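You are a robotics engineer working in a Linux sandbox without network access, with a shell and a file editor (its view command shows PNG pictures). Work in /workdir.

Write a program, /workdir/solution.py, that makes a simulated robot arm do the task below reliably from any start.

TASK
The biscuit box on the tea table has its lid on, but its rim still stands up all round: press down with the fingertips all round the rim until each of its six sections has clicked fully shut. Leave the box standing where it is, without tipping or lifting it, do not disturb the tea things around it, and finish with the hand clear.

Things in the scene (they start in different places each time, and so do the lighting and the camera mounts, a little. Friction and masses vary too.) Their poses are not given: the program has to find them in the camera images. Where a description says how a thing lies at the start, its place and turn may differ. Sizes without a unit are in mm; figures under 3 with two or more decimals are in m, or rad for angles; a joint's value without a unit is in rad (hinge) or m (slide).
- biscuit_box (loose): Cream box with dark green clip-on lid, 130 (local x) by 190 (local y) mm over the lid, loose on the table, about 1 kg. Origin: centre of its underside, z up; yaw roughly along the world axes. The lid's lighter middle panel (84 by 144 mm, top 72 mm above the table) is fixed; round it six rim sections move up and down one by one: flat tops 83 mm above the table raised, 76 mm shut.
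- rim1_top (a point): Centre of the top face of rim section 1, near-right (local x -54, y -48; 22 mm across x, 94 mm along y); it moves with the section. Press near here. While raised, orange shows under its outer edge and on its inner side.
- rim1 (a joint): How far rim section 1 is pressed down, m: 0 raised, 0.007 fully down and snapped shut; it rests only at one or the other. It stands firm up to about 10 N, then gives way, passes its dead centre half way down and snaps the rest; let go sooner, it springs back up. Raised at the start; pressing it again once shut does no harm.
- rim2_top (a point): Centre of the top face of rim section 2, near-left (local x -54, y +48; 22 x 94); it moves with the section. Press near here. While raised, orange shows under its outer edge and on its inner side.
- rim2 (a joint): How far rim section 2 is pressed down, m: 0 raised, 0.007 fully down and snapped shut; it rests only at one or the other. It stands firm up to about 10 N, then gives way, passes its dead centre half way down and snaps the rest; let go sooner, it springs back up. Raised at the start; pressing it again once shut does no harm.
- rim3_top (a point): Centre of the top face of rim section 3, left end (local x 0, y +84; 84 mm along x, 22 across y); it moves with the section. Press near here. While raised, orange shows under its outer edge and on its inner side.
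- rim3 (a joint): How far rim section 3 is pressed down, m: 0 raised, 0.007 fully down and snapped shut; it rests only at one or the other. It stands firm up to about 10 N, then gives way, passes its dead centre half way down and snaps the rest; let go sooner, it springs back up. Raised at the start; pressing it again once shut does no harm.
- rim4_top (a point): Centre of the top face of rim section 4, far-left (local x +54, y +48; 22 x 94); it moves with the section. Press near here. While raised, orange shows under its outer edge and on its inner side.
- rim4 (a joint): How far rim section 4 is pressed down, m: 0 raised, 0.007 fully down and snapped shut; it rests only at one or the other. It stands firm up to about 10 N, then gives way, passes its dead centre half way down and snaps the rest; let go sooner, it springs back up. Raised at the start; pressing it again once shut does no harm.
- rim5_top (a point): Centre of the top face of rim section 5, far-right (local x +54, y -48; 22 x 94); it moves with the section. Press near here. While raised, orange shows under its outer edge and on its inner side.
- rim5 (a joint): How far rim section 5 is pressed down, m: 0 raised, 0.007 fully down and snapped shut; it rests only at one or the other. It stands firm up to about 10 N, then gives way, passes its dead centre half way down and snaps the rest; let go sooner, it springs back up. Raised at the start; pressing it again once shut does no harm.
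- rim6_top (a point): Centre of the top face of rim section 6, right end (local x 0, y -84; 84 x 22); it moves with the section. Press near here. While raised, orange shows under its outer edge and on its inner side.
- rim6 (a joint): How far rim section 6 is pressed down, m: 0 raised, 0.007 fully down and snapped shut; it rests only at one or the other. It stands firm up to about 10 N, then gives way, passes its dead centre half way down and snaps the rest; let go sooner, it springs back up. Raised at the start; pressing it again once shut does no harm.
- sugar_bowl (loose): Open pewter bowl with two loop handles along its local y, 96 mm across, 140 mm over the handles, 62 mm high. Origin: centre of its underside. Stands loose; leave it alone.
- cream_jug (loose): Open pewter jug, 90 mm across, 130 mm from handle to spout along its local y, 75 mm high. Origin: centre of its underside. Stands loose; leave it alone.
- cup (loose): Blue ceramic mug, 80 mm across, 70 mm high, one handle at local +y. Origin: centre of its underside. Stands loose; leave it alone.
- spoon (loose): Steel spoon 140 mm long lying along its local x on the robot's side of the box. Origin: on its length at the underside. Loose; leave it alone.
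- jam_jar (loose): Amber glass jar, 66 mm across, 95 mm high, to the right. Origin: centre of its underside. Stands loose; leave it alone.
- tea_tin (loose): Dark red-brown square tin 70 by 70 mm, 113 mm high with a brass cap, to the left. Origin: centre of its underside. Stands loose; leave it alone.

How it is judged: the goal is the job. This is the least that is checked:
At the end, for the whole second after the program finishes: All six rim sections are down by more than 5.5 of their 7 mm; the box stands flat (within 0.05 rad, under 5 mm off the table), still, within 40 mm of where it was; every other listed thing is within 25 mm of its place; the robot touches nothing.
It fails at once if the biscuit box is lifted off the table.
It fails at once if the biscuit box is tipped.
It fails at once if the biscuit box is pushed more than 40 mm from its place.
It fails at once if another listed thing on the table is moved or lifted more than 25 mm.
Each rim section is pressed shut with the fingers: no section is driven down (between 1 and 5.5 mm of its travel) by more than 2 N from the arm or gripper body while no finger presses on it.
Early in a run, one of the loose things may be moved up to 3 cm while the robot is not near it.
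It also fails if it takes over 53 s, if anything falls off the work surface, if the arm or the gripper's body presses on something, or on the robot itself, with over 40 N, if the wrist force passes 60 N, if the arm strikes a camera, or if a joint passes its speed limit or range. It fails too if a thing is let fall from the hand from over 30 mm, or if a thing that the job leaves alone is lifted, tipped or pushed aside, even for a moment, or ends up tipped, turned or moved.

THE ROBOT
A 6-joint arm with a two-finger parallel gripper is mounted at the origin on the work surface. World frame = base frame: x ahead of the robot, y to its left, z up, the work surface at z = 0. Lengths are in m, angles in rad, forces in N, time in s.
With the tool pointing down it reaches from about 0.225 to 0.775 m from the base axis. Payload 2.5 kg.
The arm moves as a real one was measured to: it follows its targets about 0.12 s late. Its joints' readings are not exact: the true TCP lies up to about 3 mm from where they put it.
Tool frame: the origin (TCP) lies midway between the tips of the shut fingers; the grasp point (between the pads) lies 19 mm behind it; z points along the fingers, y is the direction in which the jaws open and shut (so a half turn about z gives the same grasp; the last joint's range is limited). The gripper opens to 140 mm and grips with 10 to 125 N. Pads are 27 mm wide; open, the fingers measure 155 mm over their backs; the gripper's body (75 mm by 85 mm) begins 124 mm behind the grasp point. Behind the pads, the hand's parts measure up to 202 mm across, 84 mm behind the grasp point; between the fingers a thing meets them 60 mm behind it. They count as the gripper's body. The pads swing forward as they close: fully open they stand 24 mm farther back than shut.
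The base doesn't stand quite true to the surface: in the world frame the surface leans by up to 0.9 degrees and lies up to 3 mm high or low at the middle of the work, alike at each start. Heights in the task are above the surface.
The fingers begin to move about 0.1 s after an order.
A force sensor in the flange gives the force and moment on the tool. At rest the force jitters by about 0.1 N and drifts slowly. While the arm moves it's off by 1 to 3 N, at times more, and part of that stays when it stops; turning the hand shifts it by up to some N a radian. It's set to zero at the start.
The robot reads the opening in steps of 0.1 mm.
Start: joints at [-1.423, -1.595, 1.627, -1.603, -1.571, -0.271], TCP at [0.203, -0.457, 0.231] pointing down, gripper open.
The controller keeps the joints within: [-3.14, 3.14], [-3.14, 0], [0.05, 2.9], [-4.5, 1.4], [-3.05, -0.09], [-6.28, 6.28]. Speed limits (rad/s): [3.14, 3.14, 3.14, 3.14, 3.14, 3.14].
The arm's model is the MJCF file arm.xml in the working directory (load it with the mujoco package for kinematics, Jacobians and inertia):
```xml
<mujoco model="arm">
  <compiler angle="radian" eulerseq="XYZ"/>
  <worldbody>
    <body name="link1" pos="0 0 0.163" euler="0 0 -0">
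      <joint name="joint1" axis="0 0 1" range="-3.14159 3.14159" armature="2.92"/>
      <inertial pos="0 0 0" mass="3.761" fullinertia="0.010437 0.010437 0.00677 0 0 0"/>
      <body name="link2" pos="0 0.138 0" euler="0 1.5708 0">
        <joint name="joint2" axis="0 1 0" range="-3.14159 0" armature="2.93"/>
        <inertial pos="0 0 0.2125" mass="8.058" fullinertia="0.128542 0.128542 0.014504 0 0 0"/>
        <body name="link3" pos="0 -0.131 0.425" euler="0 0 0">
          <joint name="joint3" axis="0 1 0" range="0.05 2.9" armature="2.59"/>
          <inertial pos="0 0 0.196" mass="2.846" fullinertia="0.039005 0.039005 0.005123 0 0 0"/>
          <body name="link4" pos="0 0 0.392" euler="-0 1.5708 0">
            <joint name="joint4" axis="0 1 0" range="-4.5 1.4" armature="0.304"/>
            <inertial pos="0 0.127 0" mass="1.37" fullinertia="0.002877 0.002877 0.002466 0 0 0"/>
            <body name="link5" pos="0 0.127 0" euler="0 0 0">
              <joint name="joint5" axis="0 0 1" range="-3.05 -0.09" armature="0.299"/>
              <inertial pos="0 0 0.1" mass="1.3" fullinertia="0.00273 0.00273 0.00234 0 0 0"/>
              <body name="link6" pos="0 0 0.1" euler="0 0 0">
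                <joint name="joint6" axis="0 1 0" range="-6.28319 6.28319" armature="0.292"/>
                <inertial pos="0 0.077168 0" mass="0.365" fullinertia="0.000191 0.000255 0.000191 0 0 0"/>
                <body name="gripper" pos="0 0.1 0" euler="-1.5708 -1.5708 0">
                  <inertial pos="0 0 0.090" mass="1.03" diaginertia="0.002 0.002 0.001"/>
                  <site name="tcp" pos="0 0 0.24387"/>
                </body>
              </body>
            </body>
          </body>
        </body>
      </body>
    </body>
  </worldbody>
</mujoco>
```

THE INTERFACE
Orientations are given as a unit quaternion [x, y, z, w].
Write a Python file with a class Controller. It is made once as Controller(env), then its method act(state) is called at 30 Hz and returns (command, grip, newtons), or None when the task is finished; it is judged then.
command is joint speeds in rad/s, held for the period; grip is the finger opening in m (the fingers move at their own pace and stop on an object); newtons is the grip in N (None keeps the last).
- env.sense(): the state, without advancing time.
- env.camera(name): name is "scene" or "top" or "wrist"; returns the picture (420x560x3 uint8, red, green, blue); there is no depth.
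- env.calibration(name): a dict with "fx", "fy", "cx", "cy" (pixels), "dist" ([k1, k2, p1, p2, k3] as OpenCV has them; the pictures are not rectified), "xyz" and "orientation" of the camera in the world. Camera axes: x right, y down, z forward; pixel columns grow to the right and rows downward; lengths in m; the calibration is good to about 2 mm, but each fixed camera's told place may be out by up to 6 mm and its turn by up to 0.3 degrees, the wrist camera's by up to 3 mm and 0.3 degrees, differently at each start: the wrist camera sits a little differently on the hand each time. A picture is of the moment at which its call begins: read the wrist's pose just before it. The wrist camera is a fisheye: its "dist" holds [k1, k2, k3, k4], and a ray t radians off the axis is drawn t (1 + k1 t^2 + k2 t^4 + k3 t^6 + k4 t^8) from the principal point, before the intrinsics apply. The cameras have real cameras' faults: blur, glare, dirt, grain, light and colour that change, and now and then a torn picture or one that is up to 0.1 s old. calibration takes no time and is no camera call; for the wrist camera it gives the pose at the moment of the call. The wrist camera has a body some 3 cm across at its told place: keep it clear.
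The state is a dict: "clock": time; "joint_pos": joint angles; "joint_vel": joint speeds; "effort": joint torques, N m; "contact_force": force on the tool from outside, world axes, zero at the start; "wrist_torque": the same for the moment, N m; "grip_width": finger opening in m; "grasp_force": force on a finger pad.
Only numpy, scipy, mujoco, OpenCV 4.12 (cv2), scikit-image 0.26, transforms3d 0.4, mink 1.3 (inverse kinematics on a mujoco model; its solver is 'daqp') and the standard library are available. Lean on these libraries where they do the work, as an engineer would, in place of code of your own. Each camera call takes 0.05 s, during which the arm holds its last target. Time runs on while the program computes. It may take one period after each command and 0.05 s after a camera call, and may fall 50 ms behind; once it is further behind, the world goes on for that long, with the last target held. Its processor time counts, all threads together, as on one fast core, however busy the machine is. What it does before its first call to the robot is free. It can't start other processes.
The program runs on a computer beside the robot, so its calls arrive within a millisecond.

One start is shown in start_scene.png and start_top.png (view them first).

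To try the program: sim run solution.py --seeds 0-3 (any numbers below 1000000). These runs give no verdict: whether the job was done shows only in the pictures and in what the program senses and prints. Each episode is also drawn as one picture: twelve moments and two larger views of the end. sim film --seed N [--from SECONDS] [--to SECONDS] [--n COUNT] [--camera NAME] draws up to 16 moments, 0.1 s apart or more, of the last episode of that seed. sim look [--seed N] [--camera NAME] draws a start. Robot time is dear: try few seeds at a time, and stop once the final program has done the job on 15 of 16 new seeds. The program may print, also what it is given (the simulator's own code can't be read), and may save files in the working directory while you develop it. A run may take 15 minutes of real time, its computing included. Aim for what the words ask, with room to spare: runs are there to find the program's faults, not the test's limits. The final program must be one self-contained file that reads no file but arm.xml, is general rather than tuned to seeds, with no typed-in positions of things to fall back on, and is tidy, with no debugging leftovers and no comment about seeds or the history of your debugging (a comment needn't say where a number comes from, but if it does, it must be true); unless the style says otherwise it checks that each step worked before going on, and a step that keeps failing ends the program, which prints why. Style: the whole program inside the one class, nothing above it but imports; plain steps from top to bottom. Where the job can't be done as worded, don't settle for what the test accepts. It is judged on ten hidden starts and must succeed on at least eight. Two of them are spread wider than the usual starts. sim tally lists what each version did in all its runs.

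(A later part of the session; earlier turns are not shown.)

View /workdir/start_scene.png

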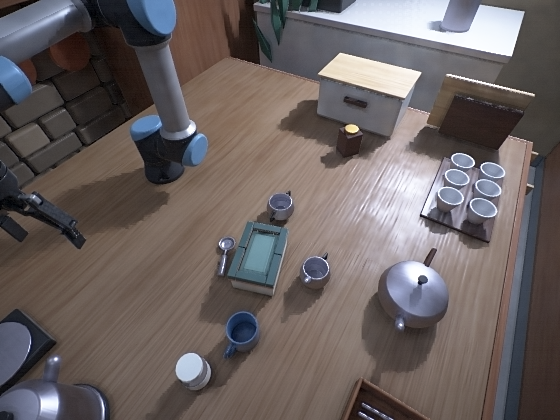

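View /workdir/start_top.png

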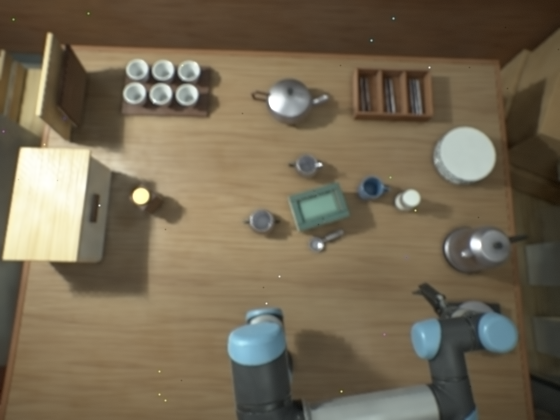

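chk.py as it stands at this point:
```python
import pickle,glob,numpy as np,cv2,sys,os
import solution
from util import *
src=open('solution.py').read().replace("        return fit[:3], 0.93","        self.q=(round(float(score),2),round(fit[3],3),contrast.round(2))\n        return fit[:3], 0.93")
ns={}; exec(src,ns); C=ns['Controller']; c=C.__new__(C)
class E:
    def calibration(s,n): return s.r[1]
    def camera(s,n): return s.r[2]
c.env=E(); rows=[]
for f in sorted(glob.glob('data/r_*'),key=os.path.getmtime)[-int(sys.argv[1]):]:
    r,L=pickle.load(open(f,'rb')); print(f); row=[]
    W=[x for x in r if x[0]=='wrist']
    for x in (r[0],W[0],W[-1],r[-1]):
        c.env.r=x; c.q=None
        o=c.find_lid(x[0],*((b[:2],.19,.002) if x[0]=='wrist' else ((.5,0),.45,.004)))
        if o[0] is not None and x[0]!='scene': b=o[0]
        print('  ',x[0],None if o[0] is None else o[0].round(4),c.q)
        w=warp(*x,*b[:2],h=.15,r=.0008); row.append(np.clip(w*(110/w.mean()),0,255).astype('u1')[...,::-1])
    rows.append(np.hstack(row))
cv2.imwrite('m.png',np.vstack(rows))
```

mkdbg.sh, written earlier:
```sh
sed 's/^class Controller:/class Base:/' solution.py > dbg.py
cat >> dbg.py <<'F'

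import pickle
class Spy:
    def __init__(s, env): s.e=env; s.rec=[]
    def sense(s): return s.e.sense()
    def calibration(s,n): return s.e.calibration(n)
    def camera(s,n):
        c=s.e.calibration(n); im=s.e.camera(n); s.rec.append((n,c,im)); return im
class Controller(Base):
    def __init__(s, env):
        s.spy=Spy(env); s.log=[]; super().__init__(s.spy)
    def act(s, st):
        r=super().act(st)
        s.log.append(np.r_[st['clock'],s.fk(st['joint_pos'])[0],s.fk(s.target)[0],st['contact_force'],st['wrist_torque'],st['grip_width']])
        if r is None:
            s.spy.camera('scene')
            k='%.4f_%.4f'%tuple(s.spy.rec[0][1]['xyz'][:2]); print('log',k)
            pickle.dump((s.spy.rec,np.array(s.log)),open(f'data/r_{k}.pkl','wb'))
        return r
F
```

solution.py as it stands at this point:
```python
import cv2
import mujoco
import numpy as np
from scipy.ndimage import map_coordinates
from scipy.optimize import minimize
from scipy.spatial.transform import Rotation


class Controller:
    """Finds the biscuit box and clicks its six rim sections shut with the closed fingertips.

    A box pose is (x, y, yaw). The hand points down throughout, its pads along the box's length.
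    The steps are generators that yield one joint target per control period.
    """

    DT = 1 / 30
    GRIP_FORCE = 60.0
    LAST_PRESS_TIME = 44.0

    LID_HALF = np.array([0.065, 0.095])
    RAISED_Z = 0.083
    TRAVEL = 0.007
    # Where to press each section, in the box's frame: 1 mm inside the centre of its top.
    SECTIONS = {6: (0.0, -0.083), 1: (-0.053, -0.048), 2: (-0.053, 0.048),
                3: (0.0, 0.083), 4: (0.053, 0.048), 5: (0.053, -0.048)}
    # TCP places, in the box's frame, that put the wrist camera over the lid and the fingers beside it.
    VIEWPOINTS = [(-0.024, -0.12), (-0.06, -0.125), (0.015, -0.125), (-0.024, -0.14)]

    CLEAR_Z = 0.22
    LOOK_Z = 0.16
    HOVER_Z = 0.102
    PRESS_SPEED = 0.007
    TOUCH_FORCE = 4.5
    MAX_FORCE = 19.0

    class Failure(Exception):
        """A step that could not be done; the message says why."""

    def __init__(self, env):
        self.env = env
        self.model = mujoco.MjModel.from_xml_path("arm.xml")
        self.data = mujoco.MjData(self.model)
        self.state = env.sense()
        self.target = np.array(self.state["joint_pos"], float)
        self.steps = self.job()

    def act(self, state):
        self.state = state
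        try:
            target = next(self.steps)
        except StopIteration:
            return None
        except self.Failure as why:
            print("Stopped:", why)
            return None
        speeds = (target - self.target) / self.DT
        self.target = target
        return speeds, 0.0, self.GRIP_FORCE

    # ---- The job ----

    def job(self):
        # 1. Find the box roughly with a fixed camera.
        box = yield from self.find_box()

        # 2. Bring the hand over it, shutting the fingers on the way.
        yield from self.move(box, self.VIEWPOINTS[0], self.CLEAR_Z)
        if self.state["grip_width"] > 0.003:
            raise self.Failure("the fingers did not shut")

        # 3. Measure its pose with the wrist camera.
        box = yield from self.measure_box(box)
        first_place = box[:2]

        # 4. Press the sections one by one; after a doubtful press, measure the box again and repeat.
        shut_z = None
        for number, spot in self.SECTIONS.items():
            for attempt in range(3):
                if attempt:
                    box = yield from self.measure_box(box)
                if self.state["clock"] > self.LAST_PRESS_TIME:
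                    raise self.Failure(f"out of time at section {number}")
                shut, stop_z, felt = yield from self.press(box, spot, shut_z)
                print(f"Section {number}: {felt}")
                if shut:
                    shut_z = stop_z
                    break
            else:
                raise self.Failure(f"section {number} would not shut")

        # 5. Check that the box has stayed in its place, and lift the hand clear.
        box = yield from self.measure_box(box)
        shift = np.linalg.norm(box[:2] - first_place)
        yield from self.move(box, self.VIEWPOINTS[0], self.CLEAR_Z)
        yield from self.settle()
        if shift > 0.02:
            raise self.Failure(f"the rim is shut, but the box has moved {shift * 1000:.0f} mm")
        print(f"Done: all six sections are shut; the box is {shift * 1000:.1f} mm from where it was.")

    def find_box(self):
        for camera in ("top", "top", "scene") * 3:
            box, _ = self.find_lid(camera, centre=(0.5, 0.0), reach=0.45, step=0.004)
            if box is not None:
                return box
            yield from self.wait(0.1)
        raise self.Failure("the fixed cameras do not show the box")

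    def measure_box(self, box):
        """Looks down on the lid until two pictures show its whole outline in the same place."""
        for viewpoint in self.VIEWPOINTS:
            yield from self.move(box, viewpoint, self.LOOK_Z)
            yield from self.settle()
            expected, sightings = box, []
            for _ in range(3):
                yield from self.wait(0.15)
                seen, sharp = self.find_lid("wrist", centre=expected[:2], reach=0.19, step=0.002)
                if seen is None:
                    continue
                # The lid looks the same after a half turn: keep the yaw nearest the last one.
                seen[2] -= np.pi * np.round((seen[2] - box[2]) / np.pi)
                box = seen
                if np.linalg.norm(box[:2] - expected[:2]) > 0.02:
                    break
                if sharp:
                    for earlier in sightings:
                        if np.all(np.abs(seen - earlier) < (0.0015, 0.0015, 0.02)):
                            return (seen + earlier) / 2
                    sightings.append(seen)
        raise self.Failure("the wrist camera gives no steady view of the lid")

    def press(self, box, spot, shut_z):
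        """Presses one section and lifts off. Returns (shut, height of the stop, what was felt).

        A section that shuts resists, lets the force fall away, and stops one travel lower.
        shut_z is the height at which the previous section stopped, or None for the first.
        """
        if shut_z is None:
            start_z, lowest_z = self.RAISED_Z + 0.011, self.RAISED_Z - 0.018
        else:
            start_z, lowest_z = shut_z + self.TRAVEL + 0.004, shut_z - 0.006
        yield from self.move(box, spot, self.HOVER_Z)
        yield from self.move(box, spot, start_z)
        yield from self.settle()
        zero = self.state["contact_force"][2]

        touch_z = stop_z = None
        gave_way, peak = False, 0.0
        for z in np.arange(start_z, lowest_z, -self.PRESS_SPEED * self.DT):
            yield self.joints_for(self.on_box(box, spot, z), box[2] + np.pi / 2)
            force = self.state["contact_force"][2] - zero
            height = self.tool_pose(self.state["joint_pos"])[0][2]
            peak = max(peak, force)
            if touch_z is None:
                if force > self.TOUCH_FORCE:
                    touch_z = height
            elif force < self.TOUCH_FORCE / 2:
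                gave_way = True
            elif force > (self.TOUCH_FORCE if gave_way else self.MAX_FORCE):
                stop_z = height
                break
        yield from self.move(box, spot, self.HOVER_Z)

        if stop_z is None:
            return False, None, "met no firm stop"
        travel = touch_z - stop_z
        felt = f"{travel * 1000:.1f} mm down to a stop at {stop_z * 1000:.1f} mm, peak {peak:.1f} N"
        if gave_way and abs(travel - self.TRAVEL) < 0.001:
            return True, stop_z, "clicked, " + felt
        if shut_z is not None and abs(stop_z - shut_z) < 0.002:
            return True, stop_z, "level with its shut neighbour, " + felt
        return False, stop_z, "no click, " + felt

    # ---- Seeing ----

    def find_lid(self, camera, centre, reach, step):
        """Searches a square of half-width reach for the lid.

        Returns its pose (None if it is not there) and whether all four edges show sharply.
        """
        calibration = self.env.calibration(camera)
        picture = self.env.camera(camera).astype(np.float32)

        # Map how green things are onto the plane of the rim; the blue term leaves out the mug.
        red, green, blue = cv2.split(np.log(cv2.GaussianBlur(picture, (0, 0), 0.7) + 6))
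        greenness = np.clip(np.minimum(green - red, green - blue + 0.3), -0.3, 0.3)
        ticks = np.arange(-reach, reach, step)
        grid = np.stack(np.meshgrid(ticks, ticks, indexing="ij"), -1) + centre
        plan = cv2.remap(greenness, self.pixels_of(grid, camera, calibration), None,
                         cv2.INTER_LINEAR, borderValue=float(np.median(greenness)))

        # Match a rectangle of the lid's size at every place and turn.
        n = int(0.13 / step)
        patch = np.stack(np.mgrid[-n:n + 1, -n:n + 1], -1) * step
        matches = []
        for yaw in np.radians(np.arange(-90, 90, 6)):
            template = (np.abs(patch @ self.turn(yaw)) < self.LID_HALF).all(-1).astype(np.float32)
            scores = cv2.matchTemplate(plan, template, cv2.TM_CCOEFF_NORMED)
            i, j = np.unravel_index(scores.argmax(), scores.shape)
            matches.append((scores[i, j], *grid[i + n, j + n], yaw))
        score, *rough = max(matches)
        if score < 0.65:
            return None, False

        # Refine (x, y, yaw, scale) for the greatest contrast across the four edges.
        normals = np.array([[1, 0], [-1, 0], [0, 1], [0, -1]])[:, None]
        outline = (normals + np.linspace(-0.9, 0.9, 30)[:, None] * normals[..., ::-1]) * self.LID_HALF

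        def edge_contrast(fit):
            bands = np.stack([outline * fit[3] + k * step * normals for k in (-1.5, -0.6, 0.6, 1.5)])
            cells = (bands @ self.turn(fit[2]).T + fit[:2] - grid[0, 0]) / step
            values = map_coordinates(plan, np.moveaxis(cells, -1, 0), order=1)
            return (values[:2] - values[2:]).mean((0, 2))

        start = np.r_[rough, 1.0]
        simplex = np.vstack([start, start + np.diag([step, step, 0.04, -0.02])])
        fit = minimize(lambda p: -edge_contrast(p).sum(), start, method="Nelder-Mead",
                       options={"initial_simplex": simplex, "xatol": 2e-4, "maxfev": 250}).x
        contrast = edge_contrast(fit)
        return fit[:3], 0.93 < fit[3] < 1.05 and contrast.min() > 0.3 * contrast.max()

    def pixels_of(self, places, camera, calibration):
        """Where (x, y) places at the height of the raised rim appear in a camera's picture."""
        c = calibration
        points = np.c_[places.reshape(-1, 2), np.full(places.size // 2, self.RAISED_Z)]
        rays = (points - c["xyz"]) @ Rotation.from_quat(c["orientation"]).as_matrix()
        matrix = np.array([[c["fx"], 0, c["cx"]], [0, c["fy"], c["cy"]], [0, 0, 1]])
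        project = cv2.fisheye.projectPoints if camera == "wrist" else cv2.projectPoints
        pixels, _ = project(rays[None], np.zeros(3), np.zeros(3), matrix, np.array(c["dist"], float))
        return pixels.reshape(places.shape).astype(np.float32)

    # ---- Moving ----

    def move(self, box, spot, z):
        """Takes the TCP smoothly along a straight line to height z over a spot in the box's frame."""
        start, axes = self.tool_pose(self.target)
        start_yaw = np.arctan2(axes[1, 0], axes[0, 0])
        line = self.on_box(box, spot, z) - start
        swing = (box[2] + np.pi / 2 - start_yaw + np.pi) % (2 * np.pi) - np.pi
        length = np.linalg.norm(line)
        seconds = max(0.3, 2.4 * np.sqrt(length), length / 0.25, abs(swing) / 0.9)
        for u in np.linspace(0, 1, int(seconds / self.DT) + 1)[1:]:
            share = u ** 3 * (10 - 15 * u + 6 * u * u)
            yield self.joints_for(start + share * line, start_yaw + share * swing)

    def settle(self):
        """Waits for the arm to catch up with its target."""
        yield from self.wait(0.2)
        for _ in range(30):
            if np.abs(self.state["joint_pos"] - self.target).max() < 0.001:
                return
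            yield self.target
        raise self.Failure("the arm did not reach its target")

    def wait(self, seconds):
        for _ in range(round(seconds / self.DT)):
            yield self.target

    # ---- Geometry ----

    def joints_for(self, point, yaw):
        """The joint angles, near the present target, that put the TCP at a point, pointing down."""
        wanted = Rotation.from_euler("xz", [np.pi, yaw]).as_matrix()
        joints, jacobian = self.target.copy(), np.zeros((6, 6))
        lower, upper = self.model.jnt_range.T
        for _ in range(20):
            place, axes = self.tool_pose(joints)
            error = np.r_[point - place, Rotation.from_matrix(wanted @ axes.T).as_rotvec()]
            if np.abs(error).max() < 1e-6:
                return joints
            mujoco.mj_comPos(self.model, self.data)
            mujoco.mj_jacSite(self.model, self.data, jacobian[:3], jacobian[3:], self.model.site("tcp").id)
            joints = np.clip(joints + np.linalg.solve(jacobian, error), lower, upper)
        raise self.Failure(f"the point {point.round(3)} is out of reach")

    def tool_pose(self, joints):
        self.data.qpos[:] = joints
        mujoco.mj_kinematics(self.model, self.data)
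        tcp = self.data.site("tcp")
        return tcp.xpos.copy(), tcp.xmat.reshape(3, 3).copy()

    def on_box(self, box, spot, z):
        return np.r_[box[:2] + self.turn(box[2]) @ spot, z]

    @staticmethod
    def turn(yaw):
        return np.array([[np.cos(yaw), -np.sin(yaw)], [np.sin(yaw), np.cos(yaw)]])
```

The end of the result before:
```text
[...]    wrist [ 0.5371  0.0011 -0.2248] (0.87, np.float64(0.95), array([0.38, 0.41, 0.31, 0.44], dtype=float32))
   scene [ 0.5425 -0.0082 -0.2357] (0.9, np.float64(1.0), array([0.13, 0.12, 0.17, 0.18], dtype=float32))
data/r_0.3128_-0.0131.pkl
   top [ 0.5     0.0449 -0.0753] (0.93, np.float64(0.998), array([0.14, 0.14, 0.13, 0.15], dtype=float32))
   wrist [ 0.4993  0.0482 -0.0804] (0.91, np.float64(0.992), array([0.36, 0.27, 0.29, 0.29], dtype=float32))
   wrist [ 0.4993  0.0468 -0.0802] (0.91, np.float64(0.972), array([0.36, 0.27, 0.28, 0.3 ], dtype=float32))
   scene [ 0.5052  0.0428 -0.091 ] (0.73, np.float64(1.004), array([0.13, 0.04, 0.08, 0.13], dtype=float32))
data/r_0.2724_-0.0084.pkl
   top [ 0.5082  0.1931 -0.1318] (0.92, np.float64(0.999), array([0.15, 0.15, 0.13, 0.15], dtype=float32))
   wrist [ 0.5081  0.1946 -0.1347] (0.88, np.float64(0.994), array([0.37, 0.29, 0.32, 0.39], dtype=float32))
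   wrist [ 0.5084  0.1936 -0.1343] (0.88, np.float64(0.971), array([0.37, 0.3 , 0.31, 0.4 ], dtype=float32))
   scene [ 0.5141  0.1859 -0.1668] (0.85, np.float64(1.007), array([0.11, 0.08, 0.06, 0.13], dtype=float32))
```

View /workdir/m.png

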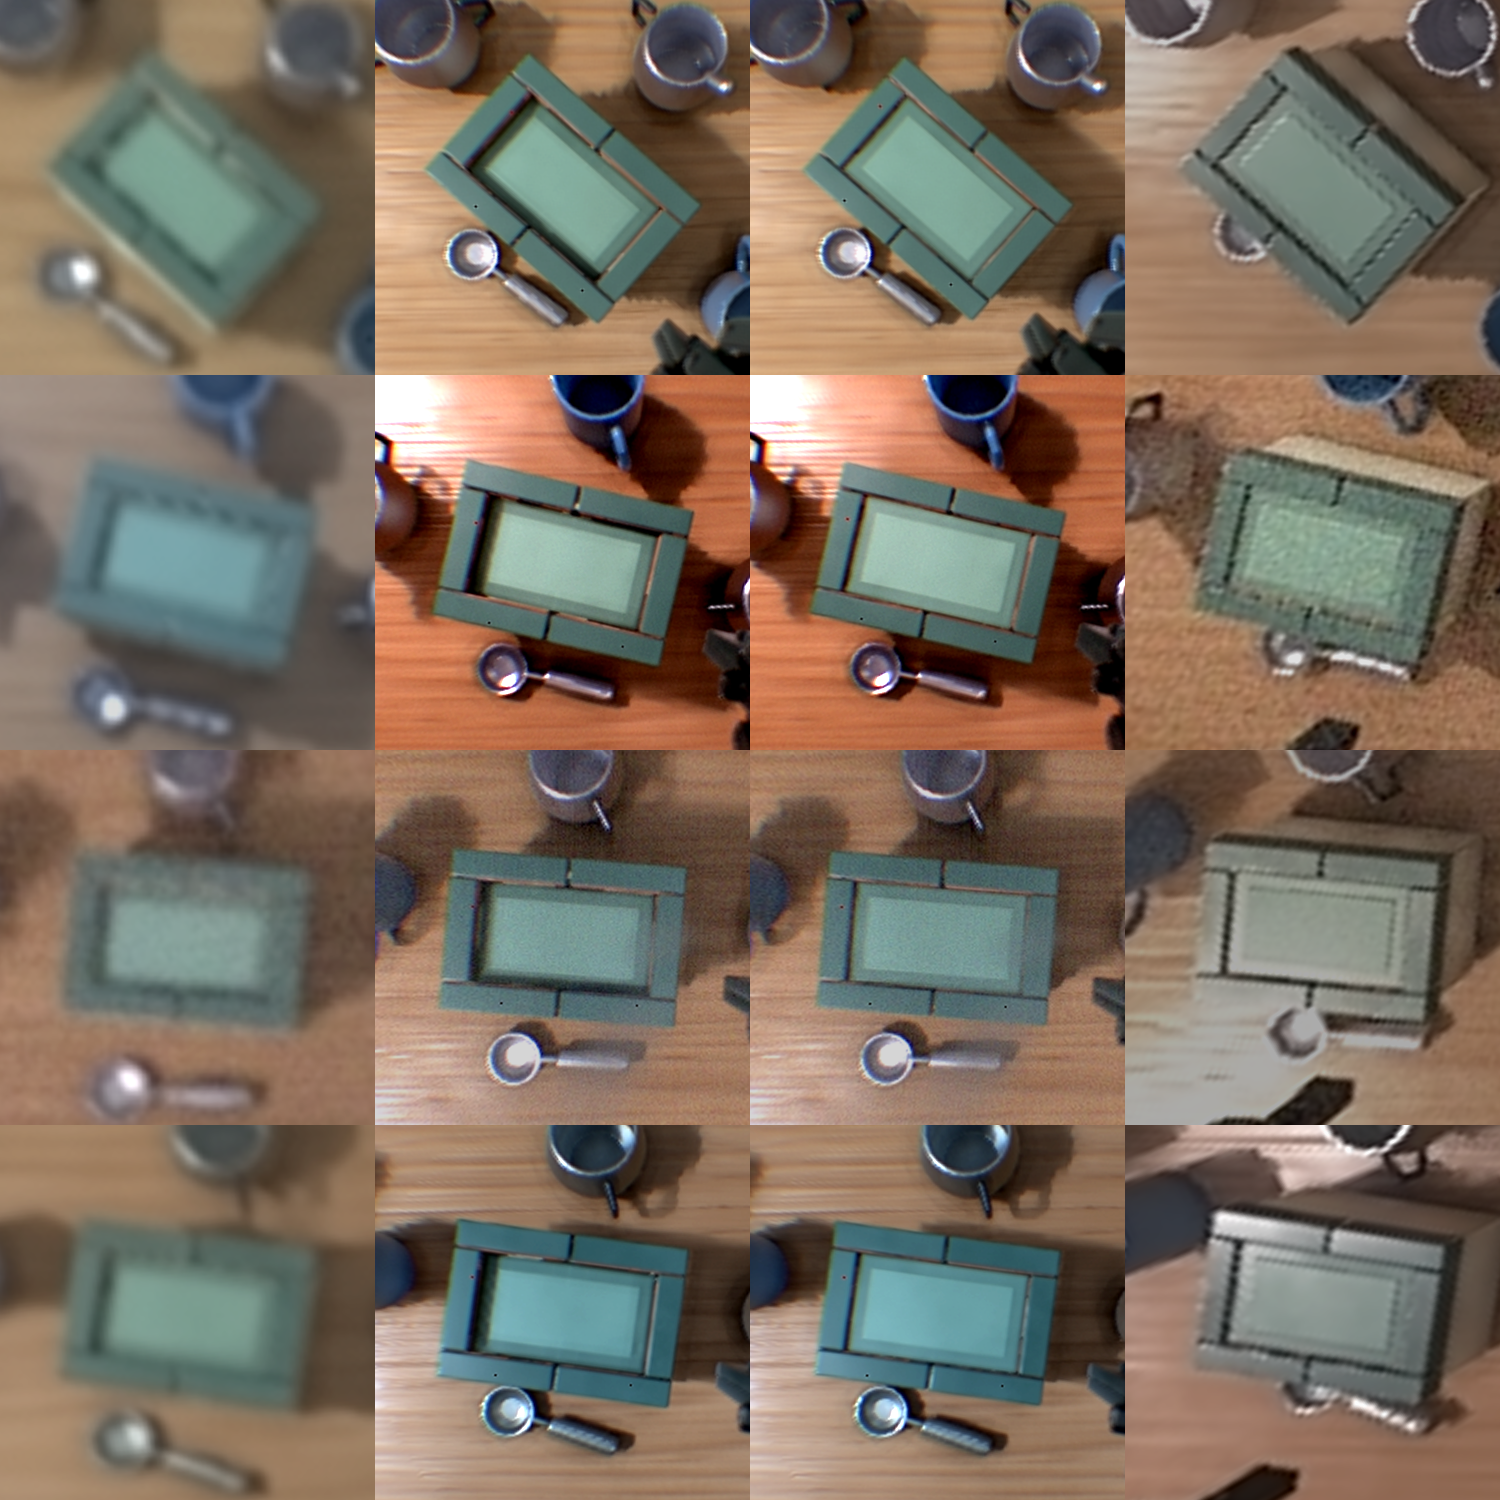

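```bash
cd /workdir; cat > stress.py <<'E'
import pickle,glob,numpy as np,cv2
from solution import Controller as C
c=C.__new__(C)
class E:
    def calibration(s,n): return s.r[1]
    def camera(s,n): return s.r[2]
c.env=E(); rng=np.random.default_rng(0)
res={}
for f in sorted(glob.glob('data/r_*'))[:8]:
    r,L=pickle.load(open(f,'rb'))
    W=[x for x in r if x[0]=='wrist']
    c.env.r=r[0]; t=c.find_lid('top',(.5,0),.45,.004)[0]
    c.env.r=W[0]; b=c.find_lid('wrist',t[:2],.19,.002)[0]
    for name,g,o,nz in [('blue',(.8,1,1.25),0,0),('warm',(1.25,1,.8),0,0),('green',(.8,1,.8),0,0),('mag',(1.2,1,1.2),0,0),('dark',(.3,)*3,0,4),('haze',(.6,)*3,90,3)]:
        for x in (r[0],W[0]):
            c.env.r=(x[0],x[1],np.clip(x[2]*np.array(g)+o+rng.normal(0,nz,x[2].shape),0,255).astype('u1'))
            p,s=c.find_lid(x[0],*((t[:2],.19,.002) if x[0]=='wrist' else ((.5,0),.45,.004)))
            res.setdefault((name,x[0]),[]).append('--' if p is None else '%.1f%s'%(1e3*np.linalg.norm((p-b)[:2]),'' if s else '?'))
for k,v in res.items(): print(k,v)
E
python stress.py
```

```text
('blue', 'top') ['1.2?', '6.3?', '--', '--', '2.2?']
('blue', 'wrist') ['--', '0.2', '0.2', '0.2', '0.4']
('warm', 'top') ['1.4', '6.1', '4.1', '2.9', '3.1']
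('warm', 'wrist') ['0.1', '0.1', '0.4', '0.3', '0.2']
('green', 'top') ['1.7', '6.6', '4.3?', '1.8?', '3.1']
('green', 'wrist') ['0.3', '0.3', '0.1', '0.1', '0.2']
('mag', 'top') ['1.3', '6.2', '4.1', '3.0', '3.2']
('mag', 'wrist') ['0.1', '0.1', '0.3', '0.4', '0.1']
('dark', 'top') ['1.5', '10.2', '5.0', '3.6', '2.7']
('dark', 'wrist') ['0.1', '0.2', '0.3', '0.1', '0.1']
('haze', 'top') ['1.8', '4.6', '2.3', '2.7', '3.0']
('haze', 'wrist') ['0.4', '0.2', '0.1', '0.3', '0.2']
```

```bash
cd /workdir; python - <<'E'
s=open('solution.py').read()
a=s.index("        # Map how green"); b=s.index("        # Match a rectangle")
s=s[:a]+'''        # Map the picture onto the plane of the rim, its colours taken relative to the table's.
        ticks = np.arange(-reach, reach, step)
        grid = np.stack(np.meshgrid(ticks, ticks, indexing="ij"), -1) + centre
        colours = cv2.remap(np.log(cv2.GaussianBlur(picture, (0, 0), 0.7) + 6),
                            self.pixels_of(grid, camera, calibration), None,
                            cv2.INTER_LINEAR, borderMode=cv2.BORDER_REPLICATE)
        over_red, over_blue = colours[..., 1] - colours[..., 0], colours[..., 1] - colours[..., 2]
        over_red, over_blue = over_red - np.median(over_red), over_blue - np.median(over_blue)
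        # How green each place is; the blue term leaves out the mug and the pewter.
        plan = np.clip(over_red + KK * over_blue, 0, CC)

'''+s[b:]
open('var.txt','w').write(s)
E
cp solution.py v1.py
for p in "0.5 0.5" "0.7 0.4" "0.9 0.3"; do set -- $p; echo $p; sed "s/KK/$1/;s/CC/$2/" var.txt > solution.py; python stress.py; python chk.py 5 | grep -v data | cut -d'(' -f2- | cut -c1-60| paste - - - - | sed 's/np.float64//g;s/array//g;s/, dty[^\t]*//g'; done
```

```text
0.5 0.5
0.7 0.4
0.9 0.3
Traceback (most recent call last):
  File "/workdir/stress.py", line 2, in <module>
    from solution import Controller as C
  File "/workdir/solution.py", line 200
    scores = cv2.matchTemplate(plan, template, cv2.TM_0.5OEFF_NORMED)
                                                        ^
SyntaxError: invalid decimal literal
Traceback (most recent call last):
  File "/workdir/chk.py", line 2, in <module>
    import solution
  File "/workdir/solution.py", line 200
    scores = cv2.matchTemplate(plan, template, cv2.TM_0.5OEFF_NORMED)
                                                        ^
SyntaxError: invalid decimal literal
Traceback (most recent call last):
  File "/workdir/stress.py", line 2, in <module>
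    from solution import Controller as C
  File "/workdir/solution.py", line 200
    scores = cv2.matchTemplate(plan, template, cv2.TM_0.4OEFF_NORMED)
                                                        ^
SyntaxError: invalid decimal literal
Traceback (most recent call last):
  File "/workdir/chk.py", line 2, in <module>
    import solution
  File "/workdir/solution.py", line 200
    scores = cv2.matchTemplate(plan, template, cv2.TM_0.4OEFF_NORMED)
                                                        ^
SyntaxError: invalid decimal literal
Traceback (most recent call last):
  File "/workdir/stress.py", line 2, in <module>
    from solution import Controller as C
  File "/workdir/solution.py", line 200
    scores = cv2.matchTemplate(plan, template, cv2.TM_0.3OEFF_NORMED)
                                                        ^
SyntaxError: invalid decimal literal
Traceback (most recent call last):
  File "/workdir/chk.py", line 2, in <module>
    import solution
  File "/workdir/solution.py", line 200
    scores = cv2.matchTemplate(plan, template, cv2.TM_0.3OEFF_NORMED)
                                                        ^
SyntaxError: invalid decimal literal
```

```bash
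cd /workdir; for p in "0.5 0.5" "0.7 0.4" "0.9 0.3"; do set -- $p; echo $p; sed "s/KK/$1/;s/ CC)/ $2)/" var.txt > solution.py; python stress.py; python chk.py 5 | grep -v data | cut -d'(' -f2- | cut -c1-60| paste - - - - | sed 's/np.float64//g;s/array//g;s/, dty[^\t]*//g'; done
```

```text
0.5 0.5
('blue', 'top') ['1.4', '6.2', '4.4', '3.2', '3.8']
('blue', 'wrist') ['0.0', '0.0', '0.1', '0.1', '0.0']
('warm', 'top') ['1.5', '6.5', '4.5', '3.7', '3.9']
('warm', 'wrist') ['0.0', '0.0', '0.1', '0.1', '0.1']
('green', 'top') ['1.4', '6.2', '4.4', '2.9', '3.8']
('green', 'wrist') ['0.0', '0.0', '0.0', '0.1', '0.0']
('mag', 'top') ['1.3', '6.3', '4.3', '4.0', '3.9']
('mag', 'wrist') ['0.1', '0.0', '0.1', '0.1', '0.1']
('dark', 'top') ['2.3', '10.1', '4.7', '4.5', '1.4']
('dark', 'wrist') ['0.2', '0.3', '0.5', '0.2', '0.5']
('haze', 'top') ['2.8', '5.3', '1.9', '3.3', '3.6']
('haze', 'wrist') ['0.2', '0.1', '0.2', '0.3', '0.2']
0.94, (1.001), ([0.1 , 0.11, 0.09, 0.1 ]	0.93, (0.99), ([0.32, 0.28, 0.28, 0.35]	0.93, (0.968), ([0.31, 0.28, 0.28, 0.35]	0.93, (0.992), ([0.12, 0.09, 0.1 , 0.13]
0.94, (0.987), ([0.09, 0.11, 0.09, 0.1 ]	0.92, (0.978), ([0.29, 0.25, 0.25, 0.29]	0.91, (0.955), ([0.29, 0.24, 0.24, 0.28]	0.93, (0.99), ([0.11, 0.08, 0.09, 0.14]
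0.93, (0.997), ([0.1, 0.1, 0.1, 0.1]	0.91, (0.987), ([0.32, 0.38, 0.32, 0.4 ]	0.9, (0.964), ([0.33, 0.38, 0.31, 0.39]	0.92, (1.006), ([0.12, 0.12, 0.13, 0.15]
0.94, (0.992), ([0.11, 0.11, 0.1 , 0.12]	0.93, (0.993), ([0.28, 0.21, 0.23, 0.22]	0.93, (0.973), ([0.28, 0.21, 0.23, 0.23]	0.81, (1.023), ([0.09, 0.04, 0.06, 0.09]
0.94, (0.988), ([0.11, 0.12, 0.1 , 0.11]	0.92, (0.987), ([0.36, 0.3 , 0.29, 0.38]	0.91, (0.965), ([0.36, 0.3 , 0.29, 0.39]	0.88, (1.012), ([0.08, 0.07, 0.05, 0.09]
0.7 0.4
('blue', 'top') ['1.1', '6.1', '4.8', '3.4', '4.0']
('blue', 'wrist') ['0.0', '0.0', '0.1', '0.1', '0.0']
('warm', 'top') ['1.3', '6.4', '4.8', '4.5', '4.0']
('warm', 'wrist') ['0.1', '0.0', '0.1', '0.0', '0.1']
('green', 'top') ['1.2', '6.3', '4.7', '3.3', '3.9']
('green', 'wrist') ['0.0', '0.1', '0.1', '0.1', '0.0']
('mag', 'top') ['1.1', '6.3', '4.7', '4.8', '4.1']
('mag', 'wrist') ['0.1', '0.1', '0.1', '0.0', '0.1']
('dark', 'top') ['2.7', '10.8', '4.8', '5.9', '3.9']
('dark', 'wrist') ['0.2', '0.3', '0.9', '0.3', '0.6']
('haze', 'top') ['3.2', '7.6', '1.6', '3.6', '3.9']
('haze', 'wrist') ['0.2', '0.3', '0.5', '0.4', '0.2']
0.94, (0.995), ([0.09, 0.09, 0.08, 0.09]	0.93, (0.994), ([0.27, 0.25, 0.25, 0.29]	0.93, (0.971), ([0.26, 0.24, 0.24, 0.28]	0.94, (1.012), ([0.11, 0.08, 0.09, 0.12]
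0.93, (0.984), ([0.08, 0.11, 0.08, 0.08]	0.92, (0.98), ([0.25, 0.21, 0.22, 0.25]	0.91, (0.956), ([0.25, 0.2 , 0.22, 0.24]	0.94, (0.991), ([0.1 , 0.08, 0.09, 0.12]
0.94, (0.993), ([0.09, 0.09, 0.09, 0.09]	0.92, (0.993), ([0.26, 0.28, 0.27, 0.31]	0.91, (0.969), ([0.27, 0.3 , 0.26, 0.31]	0.93, (1.008), ([0.11, 0.12, 0.12, 0.14]
0.94, (0.988), ([0.09, 0.1 , 0.09, 0.11]	0.92, (0.995), ([0.25, 0.18, 0.22, 0.19]	0.93, (0.974), ([0.25, 0.18, 0.21, 0.21]	0.84, (1.032), ([0.08, 0.04, 0.05, 0.09]
0.94, (0.982), ([0.1 , 0.11, 0.09, 0.1 ]	0.93, (0.991), ([0.3 , 0.25, 0.27, 0.32]	0.92, (0.969), ([0.3 , 0.26, 0.26, 0.32]	0.89, (1.016), ([0.07, 0.06, 0.05, 0.07]
0.9 0.3
('blue', 'top') ['0.9', '6.1', '5.0', '4.1', '4.1']
('blue', 'wrist') ['0.1', '0.0', '0.1', '0.1', '0.0']
('warm', 'top') ['1.1', '6.5', '4.9', '5.1', '4.2']
('warm', 'wrist') ['0.0', '0.1', '0.2', '0.1', '0.1']
('green', 'top') ['0.9', '6.3', '4.9', '4.0', '4.1']
('green', 'wrist') ['0.1', '0.1', '0.1', '0.1', '0.0']
('mag', 'top') ['0.7', '6.2', '5.0', '6.6', '4.2']
('mag', 'wrist') ['0.1', '0.1', '0.2', '0.0', '0.1']
('dark', 'top') ['3.0', '7.5', '4.8', '6.5', '4.2']
('dark', 'wrist') ['0.3', '0.4', '1.2', '0.3', '0.7']
('haze', 'top') ['3.5', '7.8', '1.4', '4.0', '4.2']
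('haze', 'wrist') ['0.3', '0.6', '0.8', '0.7', '0.4']
0.94, (0.993), ([0.08, 0.08, 0.07, 0.07]	0.92, (0.997), ([0.21, 0.2 , 0.2 , 0.2 ]	0.92, (0.974), ([0.21, 0.19, 0.19, 0.19]	0.93, (1.014), ([0.1 , 0.08, 0.08, 0.11]
0.93, (0.978), ([0.07, 0.1 , 0.07, 0.07]	0.9, (0.984), ([0.19, 0.16, 0.17, 0.2 ]	0.9, (0.96), ([0.2 , 0.16, 0.18, 0.19]	0.93, (0.992), ([0.1 , 0.07, 0.08, 0.11]
0.94, (0.99), ([0.08, 0.08, 0.08, 0.08]	0.87, (0.998), ([0.19, 0.18, 0.19, 0.21]	0.88, (0.974), ([0.2 , 0.19, 0.18, 0.2 ]	0.92, (1.008), ([0.11, 0.12, 0.1 , 0.13]
0.93, (0.984), ([0.08, 0.09, 0.08, 0.1 ]	0.92, (0.999), ([0.2 , 0.16, 0.19, 0.16]	0.93, (0.977), ([0.2 , 0.16, 0.17, 0.18]	0.86, (1.036), ([0.08, 0.03, 0.04, 0.09]
0.94, (0.976), ([0.09, 0.1 , 0.08, 0.09]	0.93, (0.996), ([0.23, 0.2 , 0.22, 0.24]	0.93, (0.974), ([0.23, 0.21, 0.21, 0.24]	0.89, (1.02), ([0.05, 0.06, 0.05, 0.06]
```

```bash
cd /workdir; sed "s/KK/0.5/;s/ CC)/ 0.5)/" var.txt > solution.py; python - <<'E'
s=open('solution.py').read()
def rep(a,b):
    global s
    assert s.count(a)==1,a
    s=s.replace(a,b)
rep("0.93 < fit[3] < 1.05","0.91 < fit[3] < 1.06")
rep("LAST_PRESS_TIME = 44.0","LAST_PRESS_TIME = 43.0")
rep('''                shut, stop_z, felt = yield from self.press(box, spot, shut_z)
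                print(f"Section {number}: {felt}")
                if shut:
''','''                clicked, stop_z, felt = yield from self.press(box, spot, shut_z)
                print(f"Section {number}: {felt}")
                # A section shut by an earlier try cannot click again: it lies level with its neighbour.
                level = attempt > 0 and None not in (stop_z, shut_z) and abs(stop_z - shut_z) < 0.002
                if clicked or level:
''')
rep("Returns (shut, height","Returns (clicked, height")
a=s.index('        felt = f"{travel'); b=s.index("    # ---- Seeing")
s=s[:a]+'''        clicked = gave_way and abs(travel - self.TRAVEL) < 0.001
        felt = f"{travel * 1000:.1f} mm down to a stop at {stop_z * 1000:.1f} mm, peak {peak:.1f} N"
        return clicked, stop_z, ("clicked, " if clicked else "no click, ") + felt

'''+s[b:]
rep("the blue term leaves out the mug and the pewter","the blue term plays down the mug and the pewter")
open('solution.py','w').write(s)
E
sh mkdbg.sh; cp dbg.py fault.py; cat >> fault.py <<'E'
    SECTIONS={6: (0.0, -0.083), 1: (-0.053, -0.048), 11: (-0.053, -0.048), 2: (-0.053, 0.048),3: (0.0, 0.083), 4: (0.053, 0.048), 5: (0.053, -0.048)}
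    n=0
    def measure_box(s,box):
        b=yield from super().measure_box(box); s.n+=1
        if s.n==1: b[:2]+=s.turn(b[2])@(0.025,0)
        return b
E
sim run fault.py --seeds 8
```

```text
seed 8: ran (43.68 s)
  peaks (forces smoothed over 0.04 s; joint_speed as a share of its limit): {'wrist_N': 22.1, 'joint_speed': 0.31}
  printed:
      top 0.0 (array([0.58327799, 0.22902976, 0.09974732]), np.True_)
      wrist 4.1 (array([0.58253392, 0.23064678, 0.10693269]), np.True_)
      wrist 4.3 (array([0.58253352, 0.23062432, 0.10665105]), np.True_)
    Section 6: clicked, 7.2 mm down to a stop at 71.7 mm, peak 10.5 N
    Section 1: met no firm stop
      wrist 14.3 (array([0.58342937, 0.23048319, 0.11323346]), np.True_)
      wrist 15.3 (array([0.58265056, 0.23131289, 0.11412259]), np.True_)
      wrist 15.5 (array([0.58268666, 0.23132883, 0.11405254]), np.True_)
    Section 1: clicked, 7.1 mm down to a stop at 71.9 mm, peak 10.5 N
    Section 11: no click, 0.2 mm down to a stop at 71.7 mm, peak 19.0 N
      wrist 23.1 (array([0.58410169, 0.23105075, 0.11955624]), np.True_)
      wrist 23.2 (array([0.5840905 , 0.23108889, 0.11956573]), np.True_)
    Section 11: no click, 0.2 mm down to a stop at 71.6 mm, peak 19.1 N
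    Section 2: clicked, 7.1 mm down to a stop at 71.3 mm, peak 10.8 N
    Section 3: clicked, 7.2 mm down to a stop at 70.7 mm, peak 10.3 N
    Section 4: clicked, 7.2 mm down to a stop at 70.6 mm, peak 10.4 N
    Section 5: clicked, 7.1 mm down to a stop at 71.2 mm, peak 9.8 N
      wrist 41.3 (array([0.58502492, 0.2297244 , 0.11691346]), np.True_)
      wrist 41.5 (array([0.58501625, 0.22974299, 0.11663973]), np.True_)
    Stopped: the rim is shut, but the box has moved 23 mm
    log 0.3076_0.0096
seed 8 drawn, picture: /workdir/pics/film_8_8.png
1 run
```

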